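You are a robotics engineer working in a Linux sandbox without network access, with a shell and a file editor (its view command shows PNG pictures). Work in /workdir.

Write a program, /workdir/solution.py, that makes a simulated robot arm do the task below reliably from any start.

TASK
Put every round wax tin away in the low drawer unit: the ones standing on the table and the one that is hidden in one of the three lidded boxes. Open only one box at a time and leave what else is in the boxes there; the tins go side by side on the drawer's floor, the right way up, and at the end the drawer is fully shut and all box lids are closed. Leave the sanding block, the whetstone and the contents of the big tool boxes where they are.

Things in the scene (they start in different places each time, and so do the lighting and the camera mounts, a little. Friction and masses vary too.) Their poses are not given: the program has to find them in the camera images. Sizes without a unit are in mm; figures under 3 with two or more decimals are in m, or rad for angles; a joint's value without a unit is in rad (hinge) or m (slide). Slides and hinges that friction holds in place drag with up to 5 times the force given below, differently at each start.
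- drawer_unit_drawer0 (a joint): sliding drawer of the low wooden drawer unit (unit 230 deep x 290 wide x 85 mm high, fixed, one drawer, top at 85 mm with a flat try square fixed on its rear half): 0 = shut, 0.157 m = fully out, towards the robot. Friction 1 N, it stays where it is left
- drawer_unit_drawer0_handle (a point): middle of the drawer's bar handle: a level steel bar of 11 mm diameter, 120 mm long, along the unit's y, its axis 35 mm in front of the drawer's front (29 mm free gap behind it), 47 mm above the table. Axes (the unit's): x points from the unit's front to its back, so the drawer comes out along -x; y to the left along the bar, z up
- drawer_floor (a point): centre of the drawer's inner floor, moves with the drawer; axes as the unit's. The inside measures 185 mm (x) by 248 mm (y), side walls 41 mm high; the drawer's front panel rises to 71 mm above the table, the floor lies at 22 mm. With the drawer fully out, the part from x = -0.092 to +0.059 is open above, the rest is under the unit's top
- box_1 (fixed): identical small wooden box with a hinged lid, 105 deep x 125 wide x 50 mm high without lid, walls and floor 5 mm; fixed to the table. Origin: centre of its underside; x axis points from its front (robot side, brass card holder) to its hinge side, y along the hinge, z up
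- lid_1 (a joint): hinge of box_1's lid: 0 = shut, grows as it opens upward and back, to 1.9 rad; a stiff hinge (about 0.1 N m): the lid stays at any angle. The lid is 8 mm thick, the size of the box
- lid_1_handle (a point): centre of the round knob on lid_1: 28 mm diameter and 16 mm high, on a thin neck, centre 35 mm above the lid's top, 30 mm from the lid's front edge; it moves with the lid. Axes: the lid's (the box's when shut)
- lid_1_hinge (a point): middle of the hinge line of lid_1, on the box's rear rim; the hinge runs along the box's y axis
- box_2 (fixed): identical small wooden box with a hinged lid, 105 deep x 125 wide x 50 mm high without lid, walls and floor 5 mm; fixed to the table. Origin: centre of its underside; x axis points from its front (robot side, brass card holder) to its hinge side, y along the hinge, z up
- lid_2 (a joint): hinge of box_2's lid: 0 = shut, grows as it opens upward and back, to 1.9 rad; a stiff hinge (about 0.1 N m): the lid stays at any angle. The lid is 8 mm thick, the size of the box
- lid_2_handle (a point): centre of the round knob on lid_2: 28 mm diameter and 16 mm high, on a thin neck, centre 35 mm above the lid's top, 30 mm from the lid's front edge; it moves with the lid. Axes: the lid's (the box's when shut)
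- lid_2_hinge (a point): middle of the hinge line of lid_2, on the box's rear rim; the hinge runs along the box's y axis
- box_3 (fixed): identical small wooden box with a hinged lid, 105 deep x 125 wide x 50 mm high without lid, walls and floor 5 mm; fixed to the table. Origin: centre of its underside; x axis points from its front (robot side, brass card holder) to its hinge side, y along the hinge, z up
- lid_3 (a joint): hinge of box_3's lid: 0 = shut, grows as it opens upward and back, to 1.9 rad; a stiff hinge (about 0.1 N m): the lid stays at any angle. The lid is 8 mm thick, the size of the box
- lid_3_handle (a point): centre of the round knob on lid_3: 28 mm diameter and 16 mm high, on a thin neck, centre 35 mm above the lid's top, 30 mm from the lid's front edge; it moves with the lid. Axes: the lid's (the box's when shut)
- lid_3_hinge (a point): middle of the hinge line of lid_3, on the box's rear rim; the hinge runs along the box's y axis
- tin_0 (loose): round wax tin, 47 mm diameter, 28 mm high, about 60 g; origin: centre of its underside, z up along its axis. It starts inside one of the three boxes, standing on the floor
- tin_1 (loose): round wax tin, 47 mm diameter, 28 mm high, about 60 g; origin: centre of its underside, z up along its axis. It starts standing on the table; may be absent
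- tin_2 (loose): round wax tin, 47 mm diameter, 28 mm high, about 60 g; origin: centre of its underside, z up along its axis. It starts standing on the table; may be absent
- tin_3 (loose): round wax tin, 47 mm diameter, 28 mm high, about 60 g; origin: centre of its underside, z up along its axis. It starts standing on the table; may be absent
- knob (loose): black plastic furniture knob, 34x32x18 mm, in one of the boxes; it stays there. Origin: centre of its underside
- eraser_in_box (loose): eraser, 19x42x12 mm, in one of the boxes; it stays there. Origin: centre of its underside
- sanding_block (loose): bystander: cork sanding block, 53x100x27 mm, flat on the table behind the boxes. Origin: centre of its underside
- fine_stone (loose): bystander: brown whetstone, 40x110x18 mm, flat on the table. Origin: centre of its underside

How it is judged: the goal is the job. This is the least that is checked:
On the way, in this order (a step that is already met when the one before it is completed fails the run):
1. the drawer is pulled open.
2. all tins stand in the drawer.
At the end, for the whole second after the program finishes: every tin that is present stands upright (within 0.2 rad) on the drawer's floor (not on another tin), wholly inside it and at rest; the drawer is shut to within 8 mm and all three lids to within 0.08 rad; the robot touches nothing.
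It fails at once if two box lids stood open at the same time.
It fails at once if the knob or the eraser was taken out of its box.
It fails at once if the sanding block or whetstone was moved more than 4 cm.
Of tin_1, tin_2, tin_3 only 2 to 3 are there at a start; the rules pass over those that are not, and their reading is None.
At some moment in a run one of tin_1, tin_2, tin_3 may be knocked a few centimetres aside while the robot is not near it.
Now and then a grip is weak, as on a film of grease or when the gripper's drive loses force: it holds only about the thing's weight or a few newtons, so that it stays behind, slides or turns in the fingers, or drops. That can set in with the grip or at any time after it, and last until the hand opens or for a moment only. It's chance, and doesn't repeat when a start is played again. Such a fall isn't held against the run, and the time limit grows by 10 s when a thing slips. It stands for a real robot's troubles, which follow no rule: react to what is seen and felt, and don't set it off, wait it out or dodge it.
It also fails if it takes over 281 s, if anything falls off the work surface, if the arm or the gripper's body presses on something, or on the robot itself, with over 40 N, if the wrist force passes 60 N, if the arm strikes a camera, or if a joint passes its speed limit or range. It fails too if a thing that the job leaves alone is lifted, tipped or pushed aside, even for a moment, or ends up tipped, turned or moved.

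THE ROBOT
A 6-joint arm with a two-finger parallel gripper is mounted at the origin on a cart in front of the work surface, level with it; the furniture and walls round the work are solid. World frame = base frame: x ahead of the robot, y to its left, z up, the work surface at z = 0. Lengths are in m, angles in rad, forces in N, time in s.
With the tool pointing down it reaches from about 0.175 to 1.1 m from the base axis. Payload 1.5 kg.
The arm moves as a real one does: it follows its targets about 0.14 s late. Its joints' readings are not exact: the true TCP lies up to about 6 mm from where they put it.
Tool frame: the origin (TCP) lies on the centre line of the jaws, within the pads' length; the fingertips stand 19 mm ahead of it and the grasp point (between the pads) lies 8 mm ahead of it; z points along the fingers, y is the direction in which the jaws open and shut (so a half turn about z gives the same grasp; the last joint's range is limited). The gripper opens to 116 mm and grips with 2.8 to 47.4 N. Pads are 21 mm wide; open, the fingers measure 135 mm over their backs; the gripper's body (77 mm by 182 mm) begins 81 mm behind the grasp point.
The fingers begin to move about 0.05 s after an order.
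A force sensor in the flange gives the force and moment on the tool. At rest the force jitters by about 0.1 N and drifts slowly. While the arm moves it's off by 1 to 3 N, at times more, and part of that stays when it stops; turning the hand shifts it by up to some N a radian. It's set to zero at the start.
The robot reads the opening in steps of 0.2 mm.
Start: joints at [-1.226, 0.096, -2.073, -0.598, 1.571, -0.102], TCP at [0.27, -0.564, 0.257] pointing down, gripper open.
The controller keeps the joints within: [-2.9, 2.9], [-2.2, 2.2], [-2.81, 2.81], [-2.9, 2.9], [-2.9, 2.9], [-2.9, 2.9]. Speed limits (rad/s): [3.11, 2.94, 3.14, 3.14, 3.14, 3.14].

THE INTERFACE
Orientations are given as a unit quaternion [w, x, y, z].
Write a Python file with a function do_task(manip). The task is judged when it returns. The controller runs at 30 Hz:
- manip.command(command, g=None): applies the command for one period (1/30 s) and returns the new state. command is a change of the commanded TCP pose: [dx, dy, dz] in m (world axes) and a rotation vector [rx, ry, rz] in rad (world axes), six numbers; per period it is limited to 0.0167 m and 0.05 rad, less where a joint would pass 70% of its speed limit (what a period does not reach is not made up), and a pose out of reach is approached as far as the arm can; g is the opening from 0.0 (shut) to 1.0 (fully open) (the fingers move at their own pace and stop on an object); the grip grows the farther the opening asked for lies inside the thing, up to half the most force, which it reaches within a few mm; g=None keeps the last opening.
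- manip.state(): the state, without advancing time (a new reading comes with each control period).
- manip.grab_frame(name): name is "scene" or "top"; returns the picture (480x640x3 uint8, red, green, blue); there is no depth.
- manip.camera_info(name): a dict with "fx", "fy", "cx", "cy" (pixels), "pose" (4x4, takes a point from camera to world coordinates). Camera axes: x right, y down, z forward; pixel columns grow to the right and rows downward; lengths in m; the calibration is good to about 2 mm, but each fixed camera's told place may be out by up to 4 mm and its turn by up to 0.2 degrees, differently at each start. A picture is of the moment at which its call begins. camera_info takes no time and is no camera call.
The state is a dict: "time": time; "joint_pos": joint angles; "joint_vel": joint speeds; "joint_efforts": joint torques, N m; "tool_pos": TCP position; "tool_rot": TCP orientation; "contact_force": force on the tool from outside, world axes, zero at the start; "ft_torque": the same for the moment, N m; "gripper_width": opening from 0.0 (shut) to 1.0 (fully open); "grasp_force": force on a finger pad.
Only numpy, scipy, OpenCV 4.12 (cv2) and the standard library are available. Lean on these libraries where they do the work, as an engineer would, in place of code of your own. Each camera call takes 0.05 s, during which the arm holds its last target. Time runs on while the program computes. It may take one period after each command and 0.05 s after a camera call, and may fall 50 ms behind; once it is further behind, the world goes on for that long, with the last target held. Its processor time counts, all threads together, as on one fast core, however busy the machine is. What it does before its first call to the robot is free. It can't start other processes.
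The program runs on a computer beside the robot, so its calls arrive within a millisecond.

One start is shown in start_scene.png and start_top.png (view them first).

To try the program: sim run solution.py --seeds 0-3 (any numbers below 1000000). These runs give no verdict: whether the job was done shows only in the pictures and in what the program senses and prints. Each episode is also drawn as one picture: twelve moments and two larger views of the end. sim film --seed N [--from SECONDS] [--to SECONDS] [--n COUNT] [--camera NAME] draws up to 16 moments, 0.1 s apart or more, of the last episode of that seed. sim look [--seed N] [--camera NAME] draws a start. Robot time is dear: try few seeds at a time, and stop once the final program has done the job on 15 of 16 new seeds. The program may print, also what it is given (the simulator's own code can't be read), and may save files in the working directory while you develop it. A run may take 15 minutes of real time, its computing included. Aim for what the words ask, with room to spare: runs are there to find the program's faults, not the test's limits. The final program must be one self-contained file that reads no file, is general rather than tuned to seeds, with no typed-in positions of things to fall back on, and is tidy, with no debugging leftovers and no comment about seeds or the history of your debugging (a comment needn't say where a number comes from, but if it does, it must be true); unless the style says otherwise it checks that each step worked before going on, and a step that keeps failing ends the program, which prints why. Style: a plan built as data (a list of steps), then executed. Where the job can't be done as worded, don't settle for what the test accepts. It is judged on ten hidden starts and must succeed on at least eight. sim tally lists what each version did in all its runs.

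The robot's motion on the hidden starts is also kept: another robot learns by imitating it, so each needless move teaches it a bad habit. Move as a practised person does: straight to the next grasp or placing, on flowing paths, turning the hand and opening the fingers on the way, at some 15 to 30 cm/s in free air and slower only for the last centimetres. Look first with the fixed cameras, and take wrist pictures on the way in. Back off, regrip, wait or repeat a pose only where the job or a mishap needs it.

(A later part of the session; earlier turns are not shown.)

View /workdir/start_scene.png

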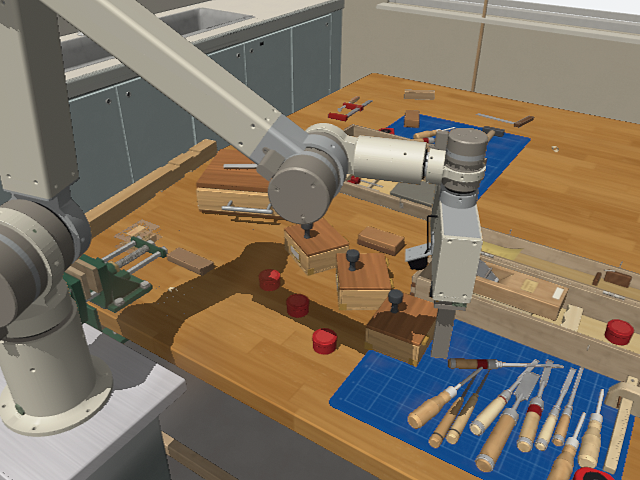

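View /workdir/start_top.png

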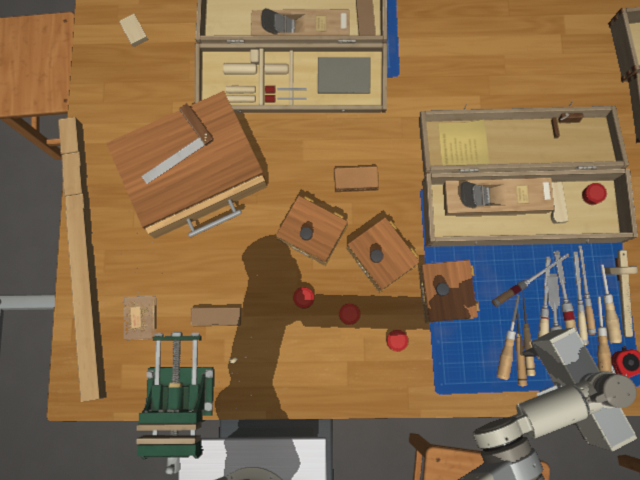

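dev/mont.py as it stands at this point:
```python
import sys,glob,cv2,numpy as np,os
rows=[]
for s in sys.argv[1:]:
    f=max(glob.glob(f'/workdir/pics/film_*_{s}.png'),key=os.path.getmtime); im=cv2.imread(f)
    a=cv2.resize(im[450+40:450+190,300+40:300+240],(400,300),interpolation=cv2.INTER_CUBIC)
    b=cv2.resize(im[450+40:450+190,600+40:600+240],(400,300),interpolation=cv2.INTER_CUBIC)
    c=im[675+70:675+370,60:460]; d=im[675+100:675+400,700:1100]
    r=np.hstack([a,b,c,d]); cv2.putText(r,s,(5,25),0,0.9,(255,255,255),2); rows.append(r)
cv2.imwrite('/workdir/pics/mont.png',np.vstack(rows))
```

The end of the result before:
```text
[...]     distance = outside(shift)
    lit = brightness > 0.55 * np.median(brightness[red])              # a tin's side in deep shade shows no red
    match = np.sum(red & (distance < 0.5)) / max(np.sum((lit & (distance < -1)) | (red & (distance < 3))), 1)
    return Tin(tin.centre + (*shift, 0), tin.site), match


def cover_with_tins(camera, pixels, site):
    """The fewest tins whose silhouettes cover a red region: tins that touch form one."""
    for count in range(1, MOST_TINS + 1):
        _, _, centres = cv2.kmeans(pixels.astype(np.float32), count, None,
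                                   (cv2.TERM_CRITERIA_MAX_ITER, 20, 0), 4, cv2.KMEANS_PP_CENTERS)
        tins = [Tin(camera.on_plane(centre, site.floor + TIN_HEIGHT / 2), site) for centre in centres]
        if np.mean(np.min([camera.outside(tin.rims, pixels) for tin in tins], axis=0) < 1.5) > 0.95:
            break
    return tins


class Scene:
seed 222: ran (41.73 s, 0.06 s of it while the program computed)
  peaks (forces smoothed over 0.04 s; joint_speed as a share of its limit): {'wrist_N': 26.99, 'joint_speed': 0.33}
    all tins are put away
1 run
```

```bash
cd /workdir; md5sum solution.py; sim run solution.py --seeds 225-229 | grep -vE ': done$|printed|drawn'; python3 dev/mont.py 225 226 227 228 229
```

View /workdir/pics/mont.png

```text
254371e2e50ae1cec5ace986e557347b  solution.py
seed 225: ran (36.27 s)
  peaks (forces smoothed over 0.04 s; joint_speed as a share of its limit): {'wrist_N': 27.04, 'joint_speed': 0.38}
    all tins are put away
seed 226: ran (52.69 s, 0.06 s of it while the program computed)
  peaks (forces smoothed over 0.04 s; joint_speed as a share of its limit): {'wrist_N': 27.86, 'joint_speed': 0.33}
    all tins are put away
seed 227: ran (35.58 s, 0.05 s of it while the program computed)
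  peaks (forces smoothed over 0.04 s; joint_speed as a share of its limit): {'wrist_N': 32.42, 'joint_speed': 0.36}
    all tins are put away
seed 228: ran (46.57 s, 0.07 s of it while the program computed)
  peaks (forces smoothed over 0.04 s; joint_speed as a share of its limit): {'wrist_N': 34.84, 'joint_speed': 0.37}
    all tins are put away
seed 229: ran (46.8 s)
  peaks (forces smoothed over 0.04 s; joint_speed as a share of its limit): {'wrist_N': 32.78, 'joint_speed': 0.35}
    all tins are put away
5 run
```

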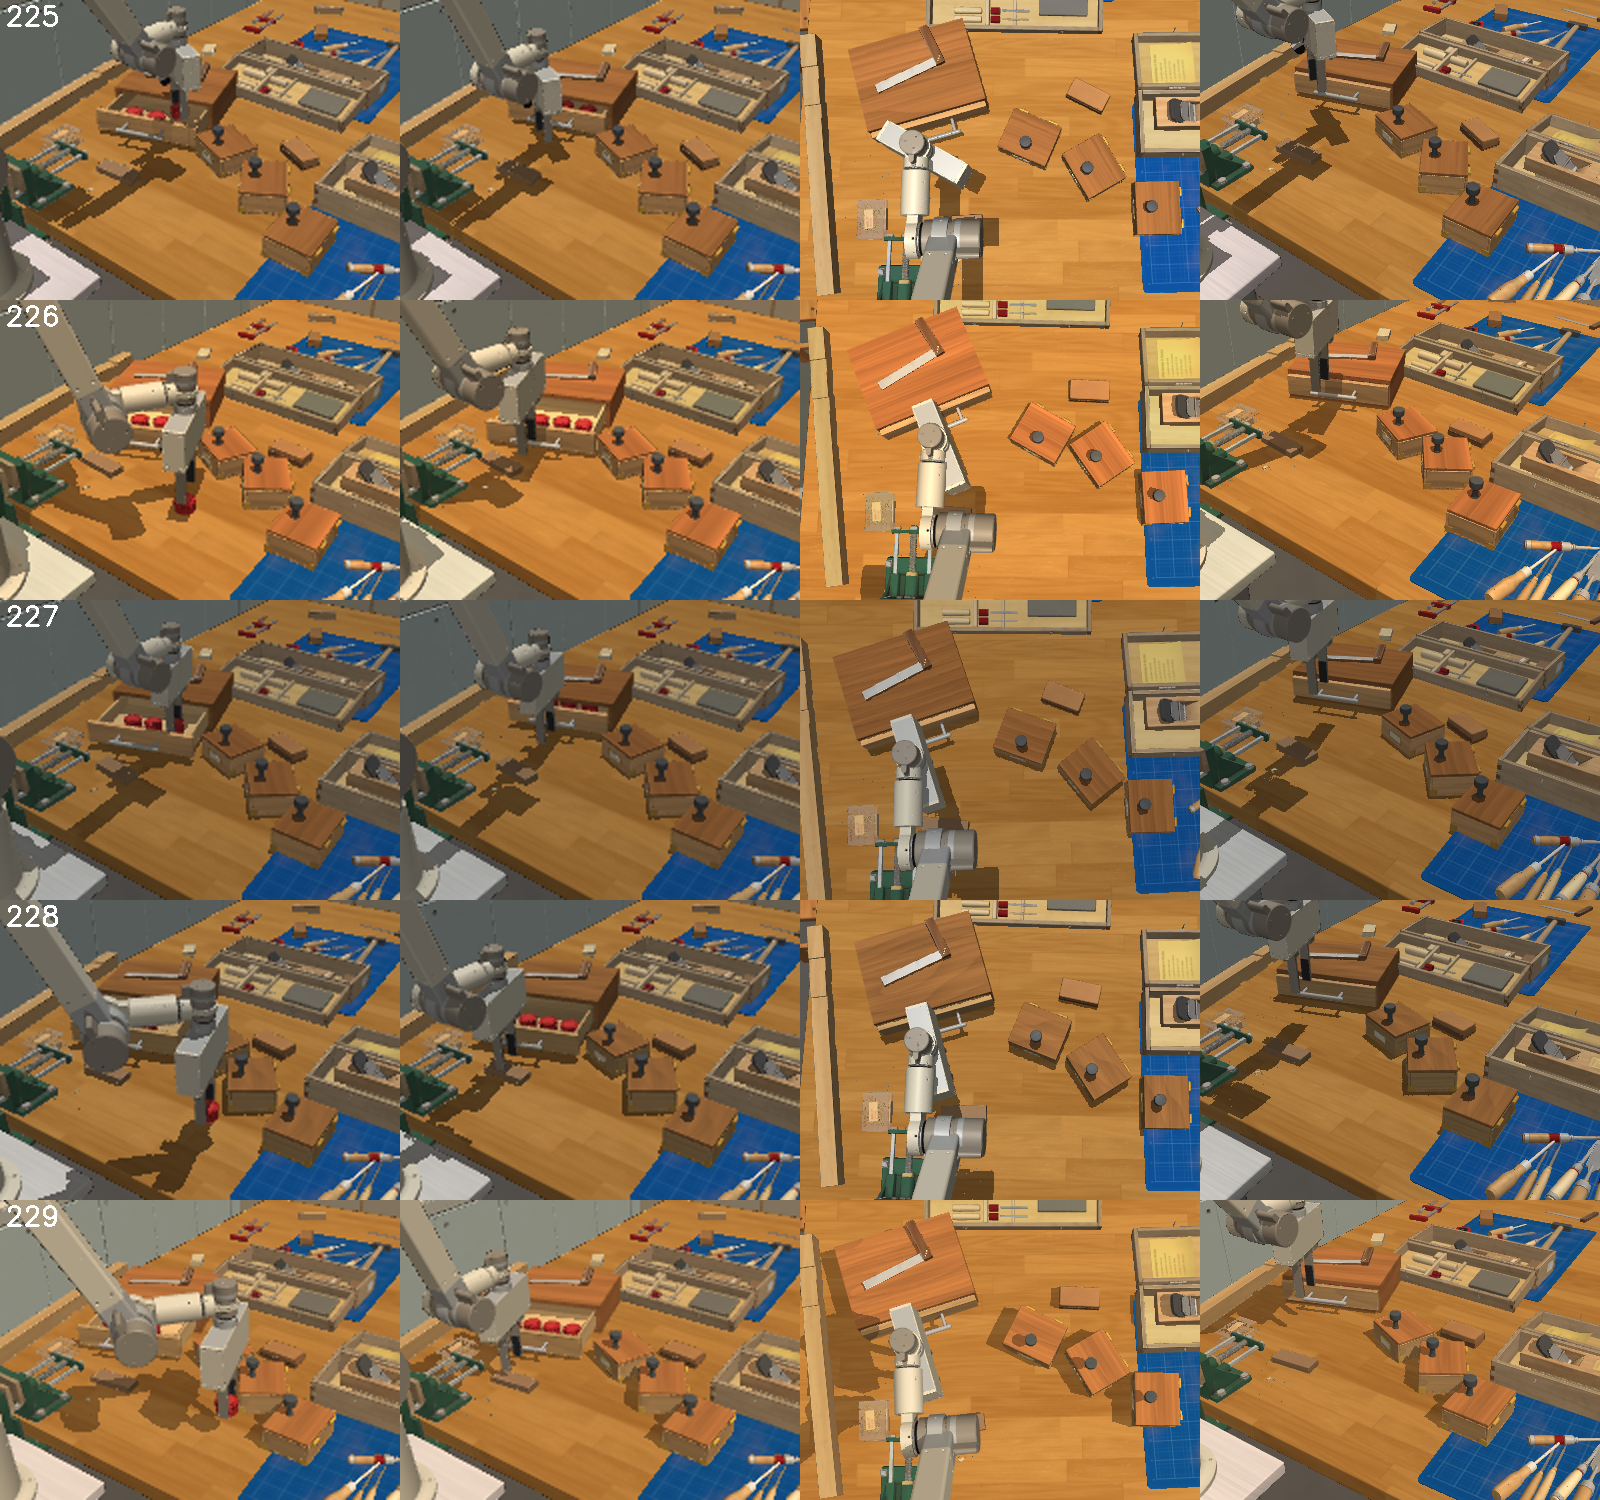

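```bash
cd /workdir; sim run solution.py --seeds 230-235 | grep -vE ': done$|printed|drawn'; python3 dev/mont.py 230 231 232 233 234 235
```

View /workdir/pics/mont.png

```text
seed 230: ran (47.92 s, 0.05 s of it while the program computed)
  peaks (forces smoothed over 0.04 s; joint_speed as a share of its limit): {'wrist_N': 30.32, 'joint_speed': 0.38}
    all tins are put away
seed 231: ran (51.77 s)
  peaks (forces smoothed over 0.04 s; joint_speed as a share of its limit): {'wrist_N': 33.2, 'joint_speed': 0.34}
    all tins are put away
seed 232: ran (36.98 s, 0.08 s of it while the program computed)
  peaks (forces smoothed over 0.04 s; joint_speed as a share of its limit): {'wrist_N': 27.53, 'joint_speed': 0.36}
    all tins are put away
seed 233: ran (43.24 s, 0.14 s of it while the program computed)
  peaks (forces smoothed over 0.04 s; joint_speed as a share of its limit): {'wrist_N': 26.47, 'joint_speed': 0.37}
    all tins are put away
seed 234: ran (48.53 s)
  peaks (forces smoothed over 0.04 s; joint_speed as a share of its limit): {'wrist_N': 28.13, 'joint_speed': 0.37}
    shut the box: attempt 1 failed, the lid was not felt to shut
    all tins are put away
seed 235: ran (43.83 s)
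  peaks (forces smoothed over 0.04 s; joint_speed as a share of its limit): {'wrist_N': 32.16, 'joint_speed': 0.37}
    all tins are put away
6 run
```

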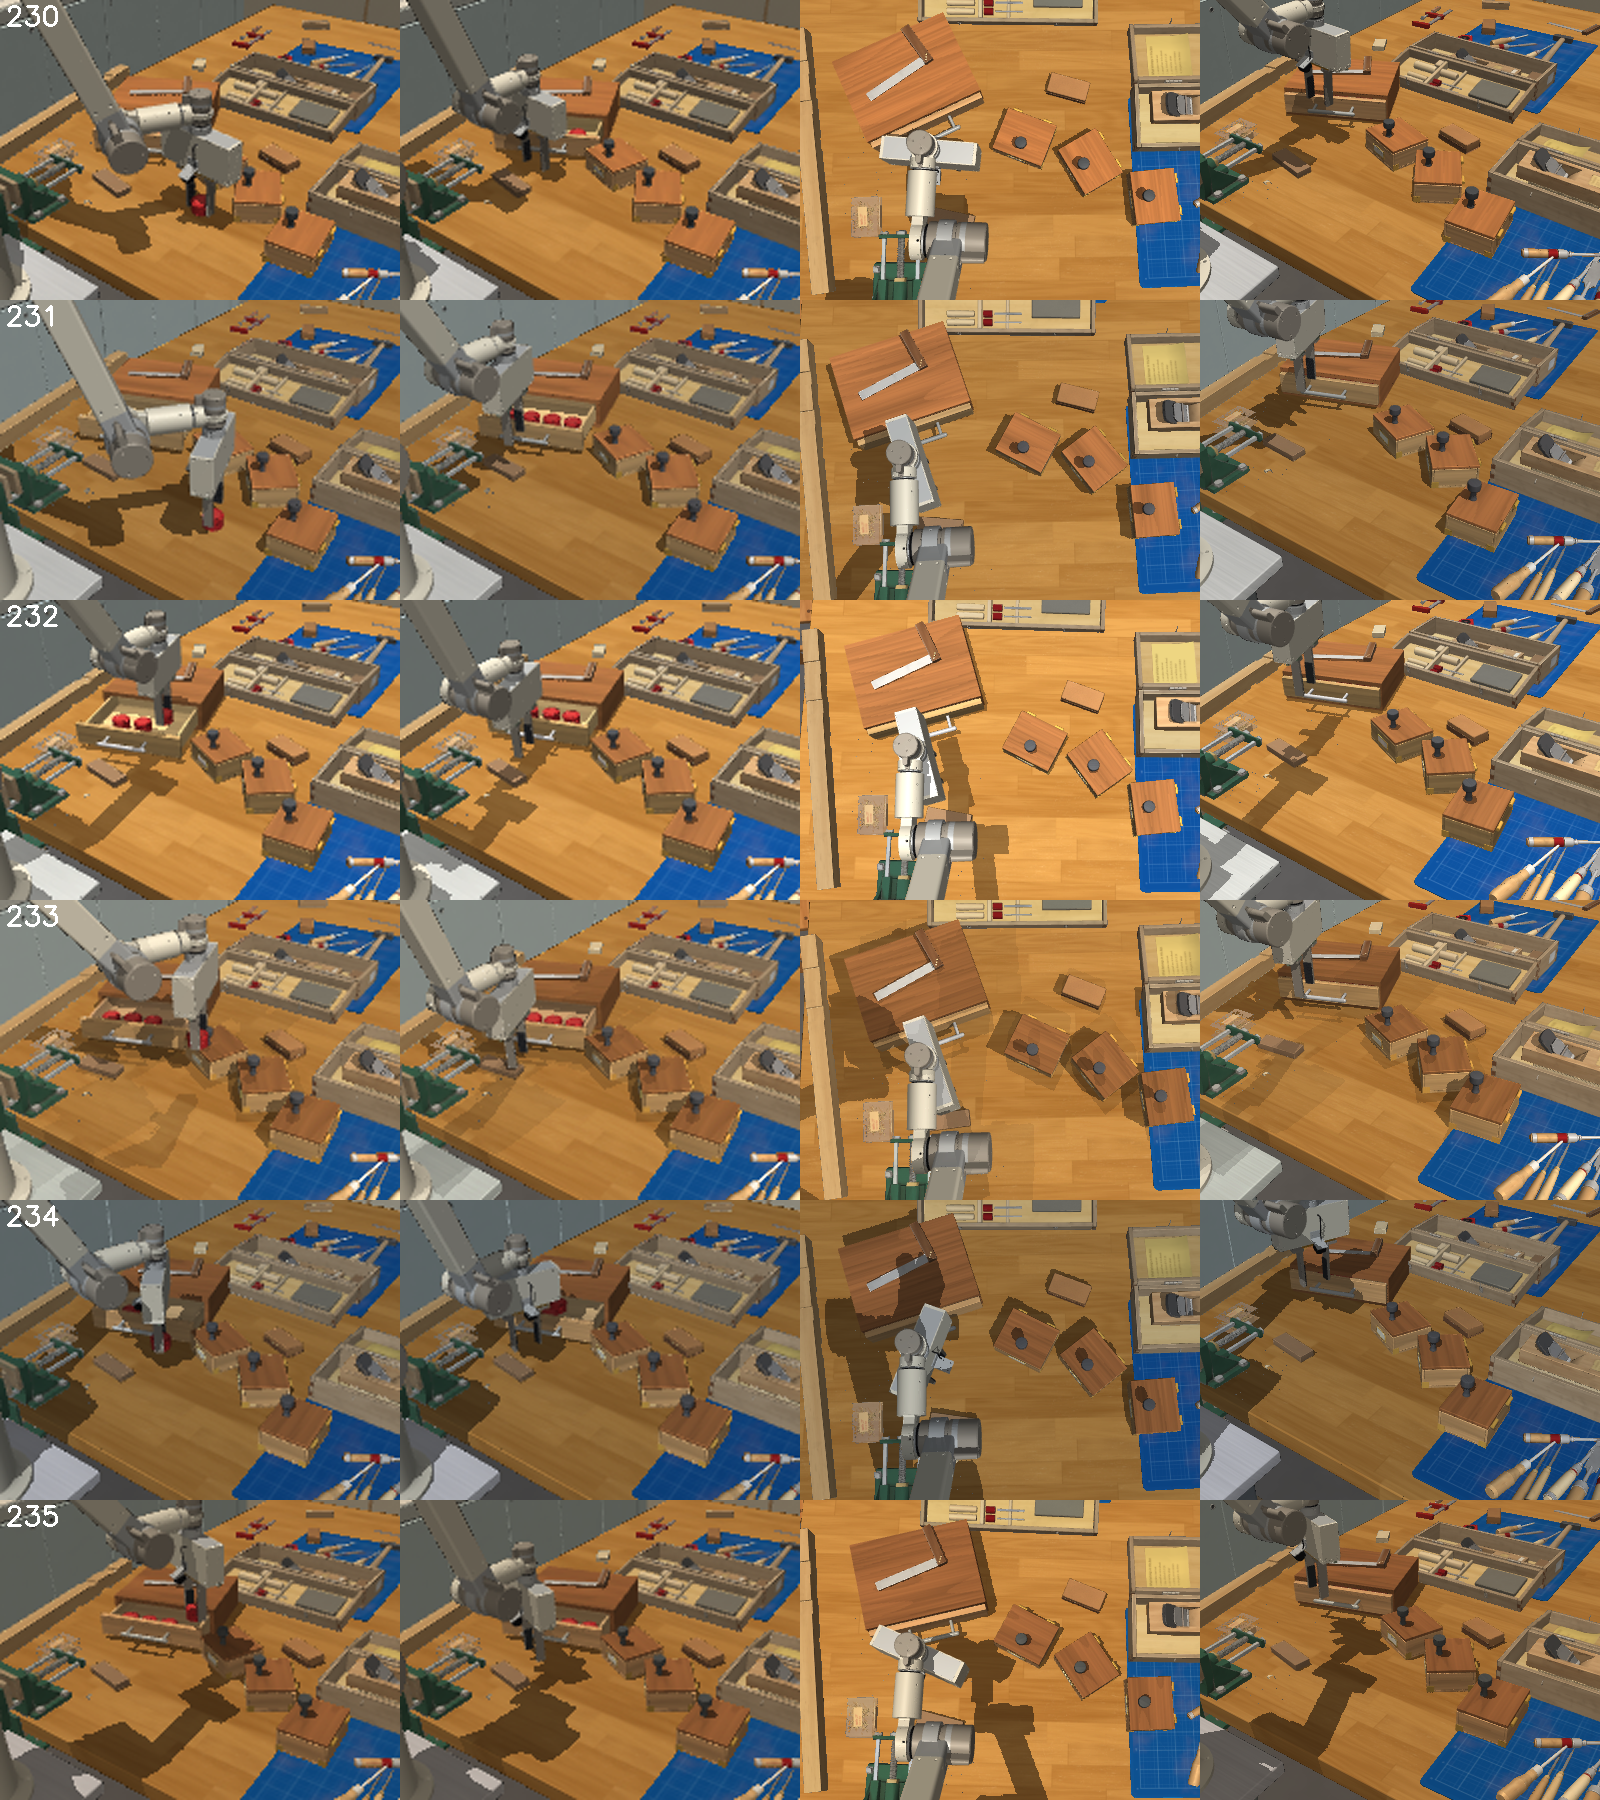

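```bash
cd /workdir; sim film --seed 234 --from 24 --to 46 --n 16 --camera top; sim run solution.py --seeds 236-240 | grep -vE ': done$|printed|drawn'; python3 dev/mont.py 236 237 238 239 240; cp $(ls -t pics/part_*_234.png | head -1) pics/x.png; sim tally | tail -8; md5sum solution.py
```

View /workdir/pics/x.png

View /workdir/pics/mont.png

```text
picture: /workdir/pics/part_3_234.png
seed 236: ran (52.06 s, 0.09 s of it while the program computed)
  peaks (forces smoothed over 0.04 s; joint_speed as a share of its limit): {'wrist_N': 30.59, 'joint_speed': 0.38}
    all tins are put away
seed 237: ran (40.58 s, 0.08 s of it while the program computed)
  peaks (forces smoothed over 0.04 s; joint_speed as a share of its limit): {'wrist_N': 30.66, 'joint_speed': 0.36}
    all tins are put away
seed 238: ran (46.58 s, 0.08 s of it while the program computed)
  peaks (forces smoothed over 0.04 s; joint_speed as a share of its limit): {'wrist_N': 32.78, 'joint_speed': 0.34}
    all tins are put away
seed 239: ran (36.08 s, 0.07 s of it while the program computed)
  peaks (forces smoothed over 0.04 s; joint_speed as a share of its limit): {'wrist_N': 25.4, 'joint_speed': 0.33}
    all tins are put away
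seed 240: ran (46.93 s, 0.07 s of it while the program computed)
  peaks (forces smoothed over 0.04 s; joint_speed as a share of its limit): {'wrist_N': 32.35, 'joint_speed': 0.38}
    all tins are put away
5 run
version 16, dev/run.py: 1 runs, on seeds 203; peak wrist force 27 N, highest fall 0 mm, largest shift of a thing to be left alone 0 mm
version 17, solution.py: 10 runs, on seeds 204-213; peak wrist force 37 N, highest fall 0 mm, largest shift of a thing to be left alone 0 mm
version 18, dev/run.py: 1 runs, on seeds 210; peak wrist force 29 N, highest fall 0 mm, largest shift of a thing to be left alone 0 mm
version 19, solution.py: 6 runs, on seeds 214-219; peak wrist force 62 N, highest fall 0 mm, largest shift of a thing to be left alone 0 mm
version 20, dev/run.py: 1 runs, on seeds 219; peak wrist force 62 N, highest fall 0 mm, largest shift of a thing to be left alone 0 mm
version 21, solution.py: 6 runs, on seeds 219-224; peak wrist force 38 N, highest fall 0 mm, largest shift of a thing to be left alone 0 mm
version 22, dev/run.py: 1 runs, on seeds 222; peak wrist force 27 N, highest fall 0 mm, largest shift of a thing to be left alone 0 mm
version 23, solution.py as it stands: 17 runs, on seeds 222,225-240; peak wrist force 35 N, highest fall 0 mm, largest shift of a thing to be left alone 0 mm
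254371e2e50ae1cec5ace986e557347b  solution.py
```

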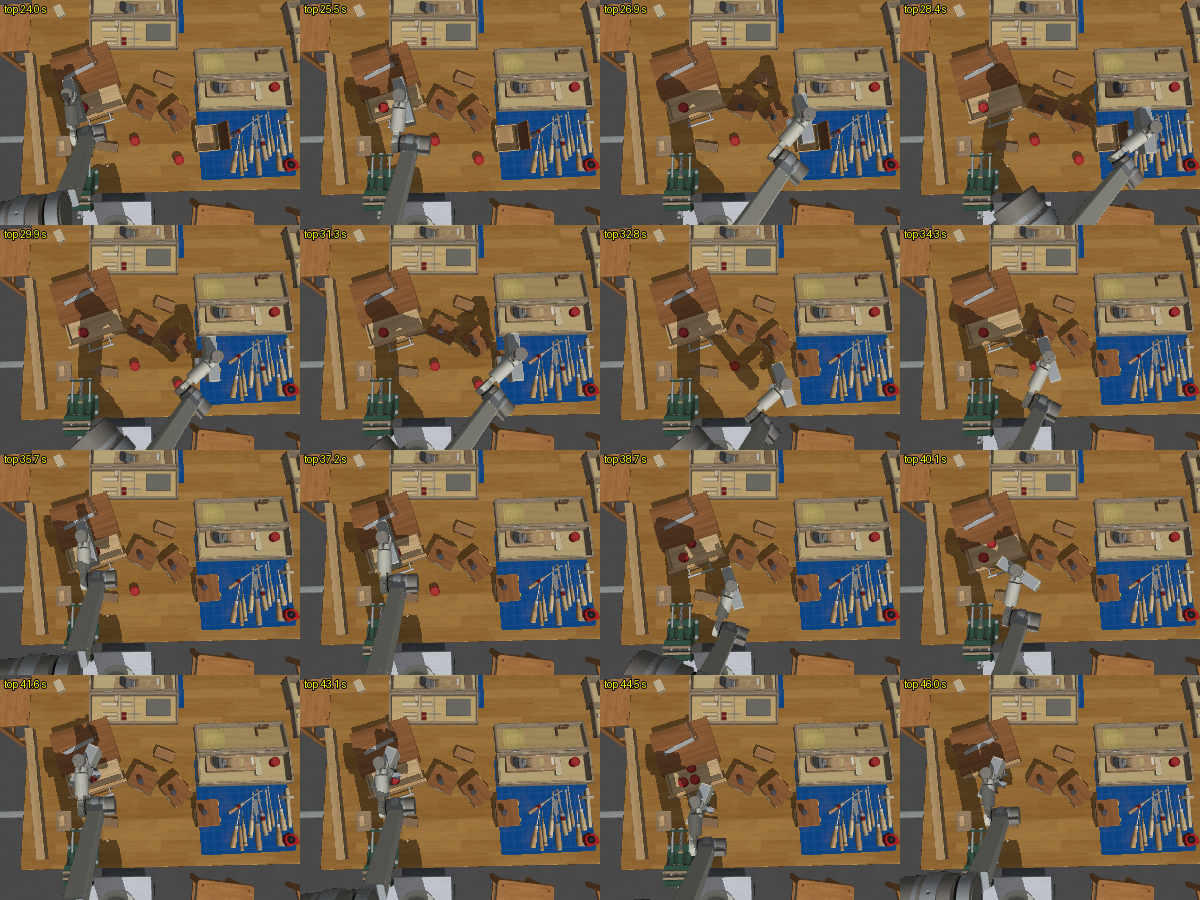

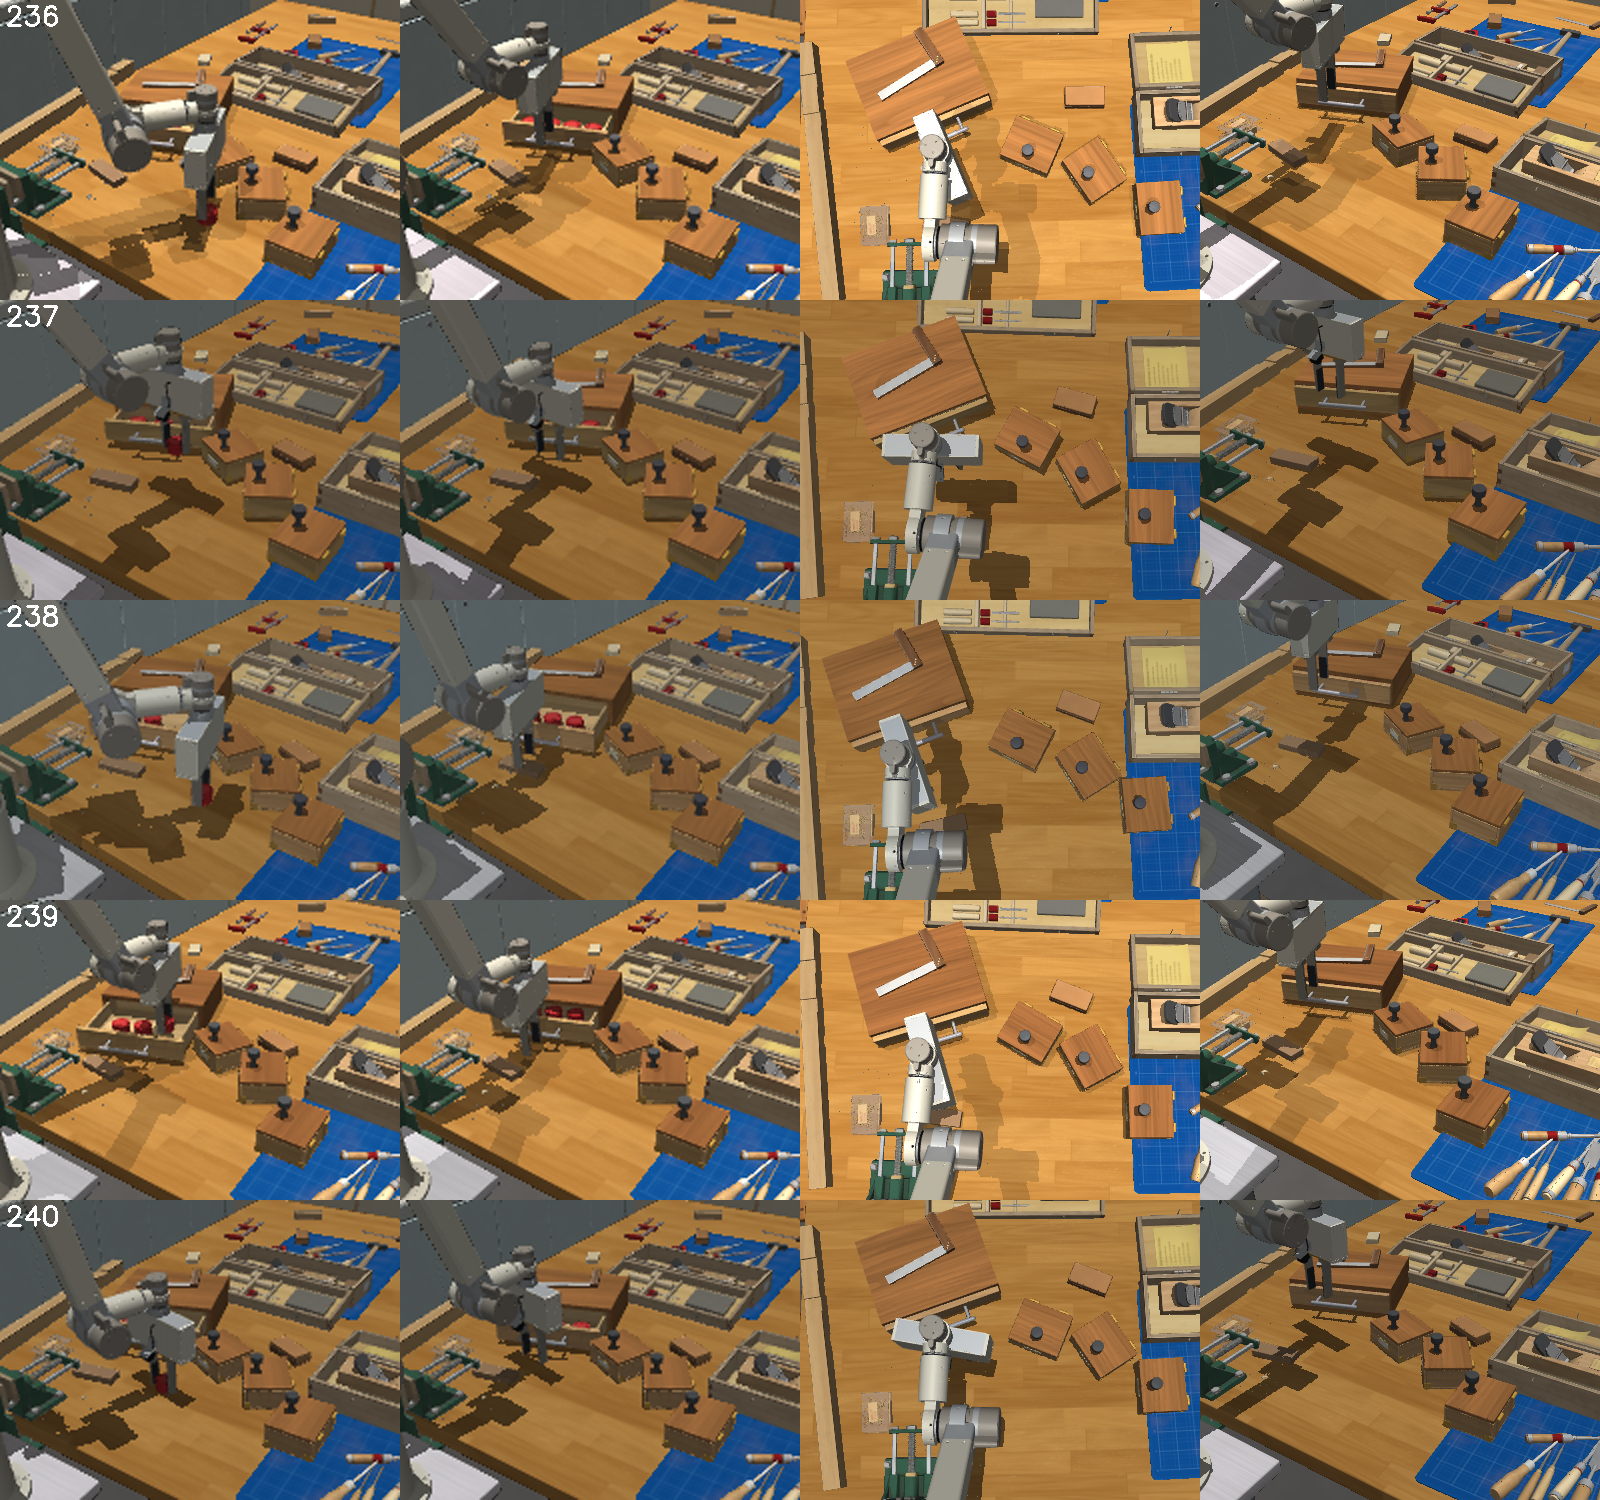

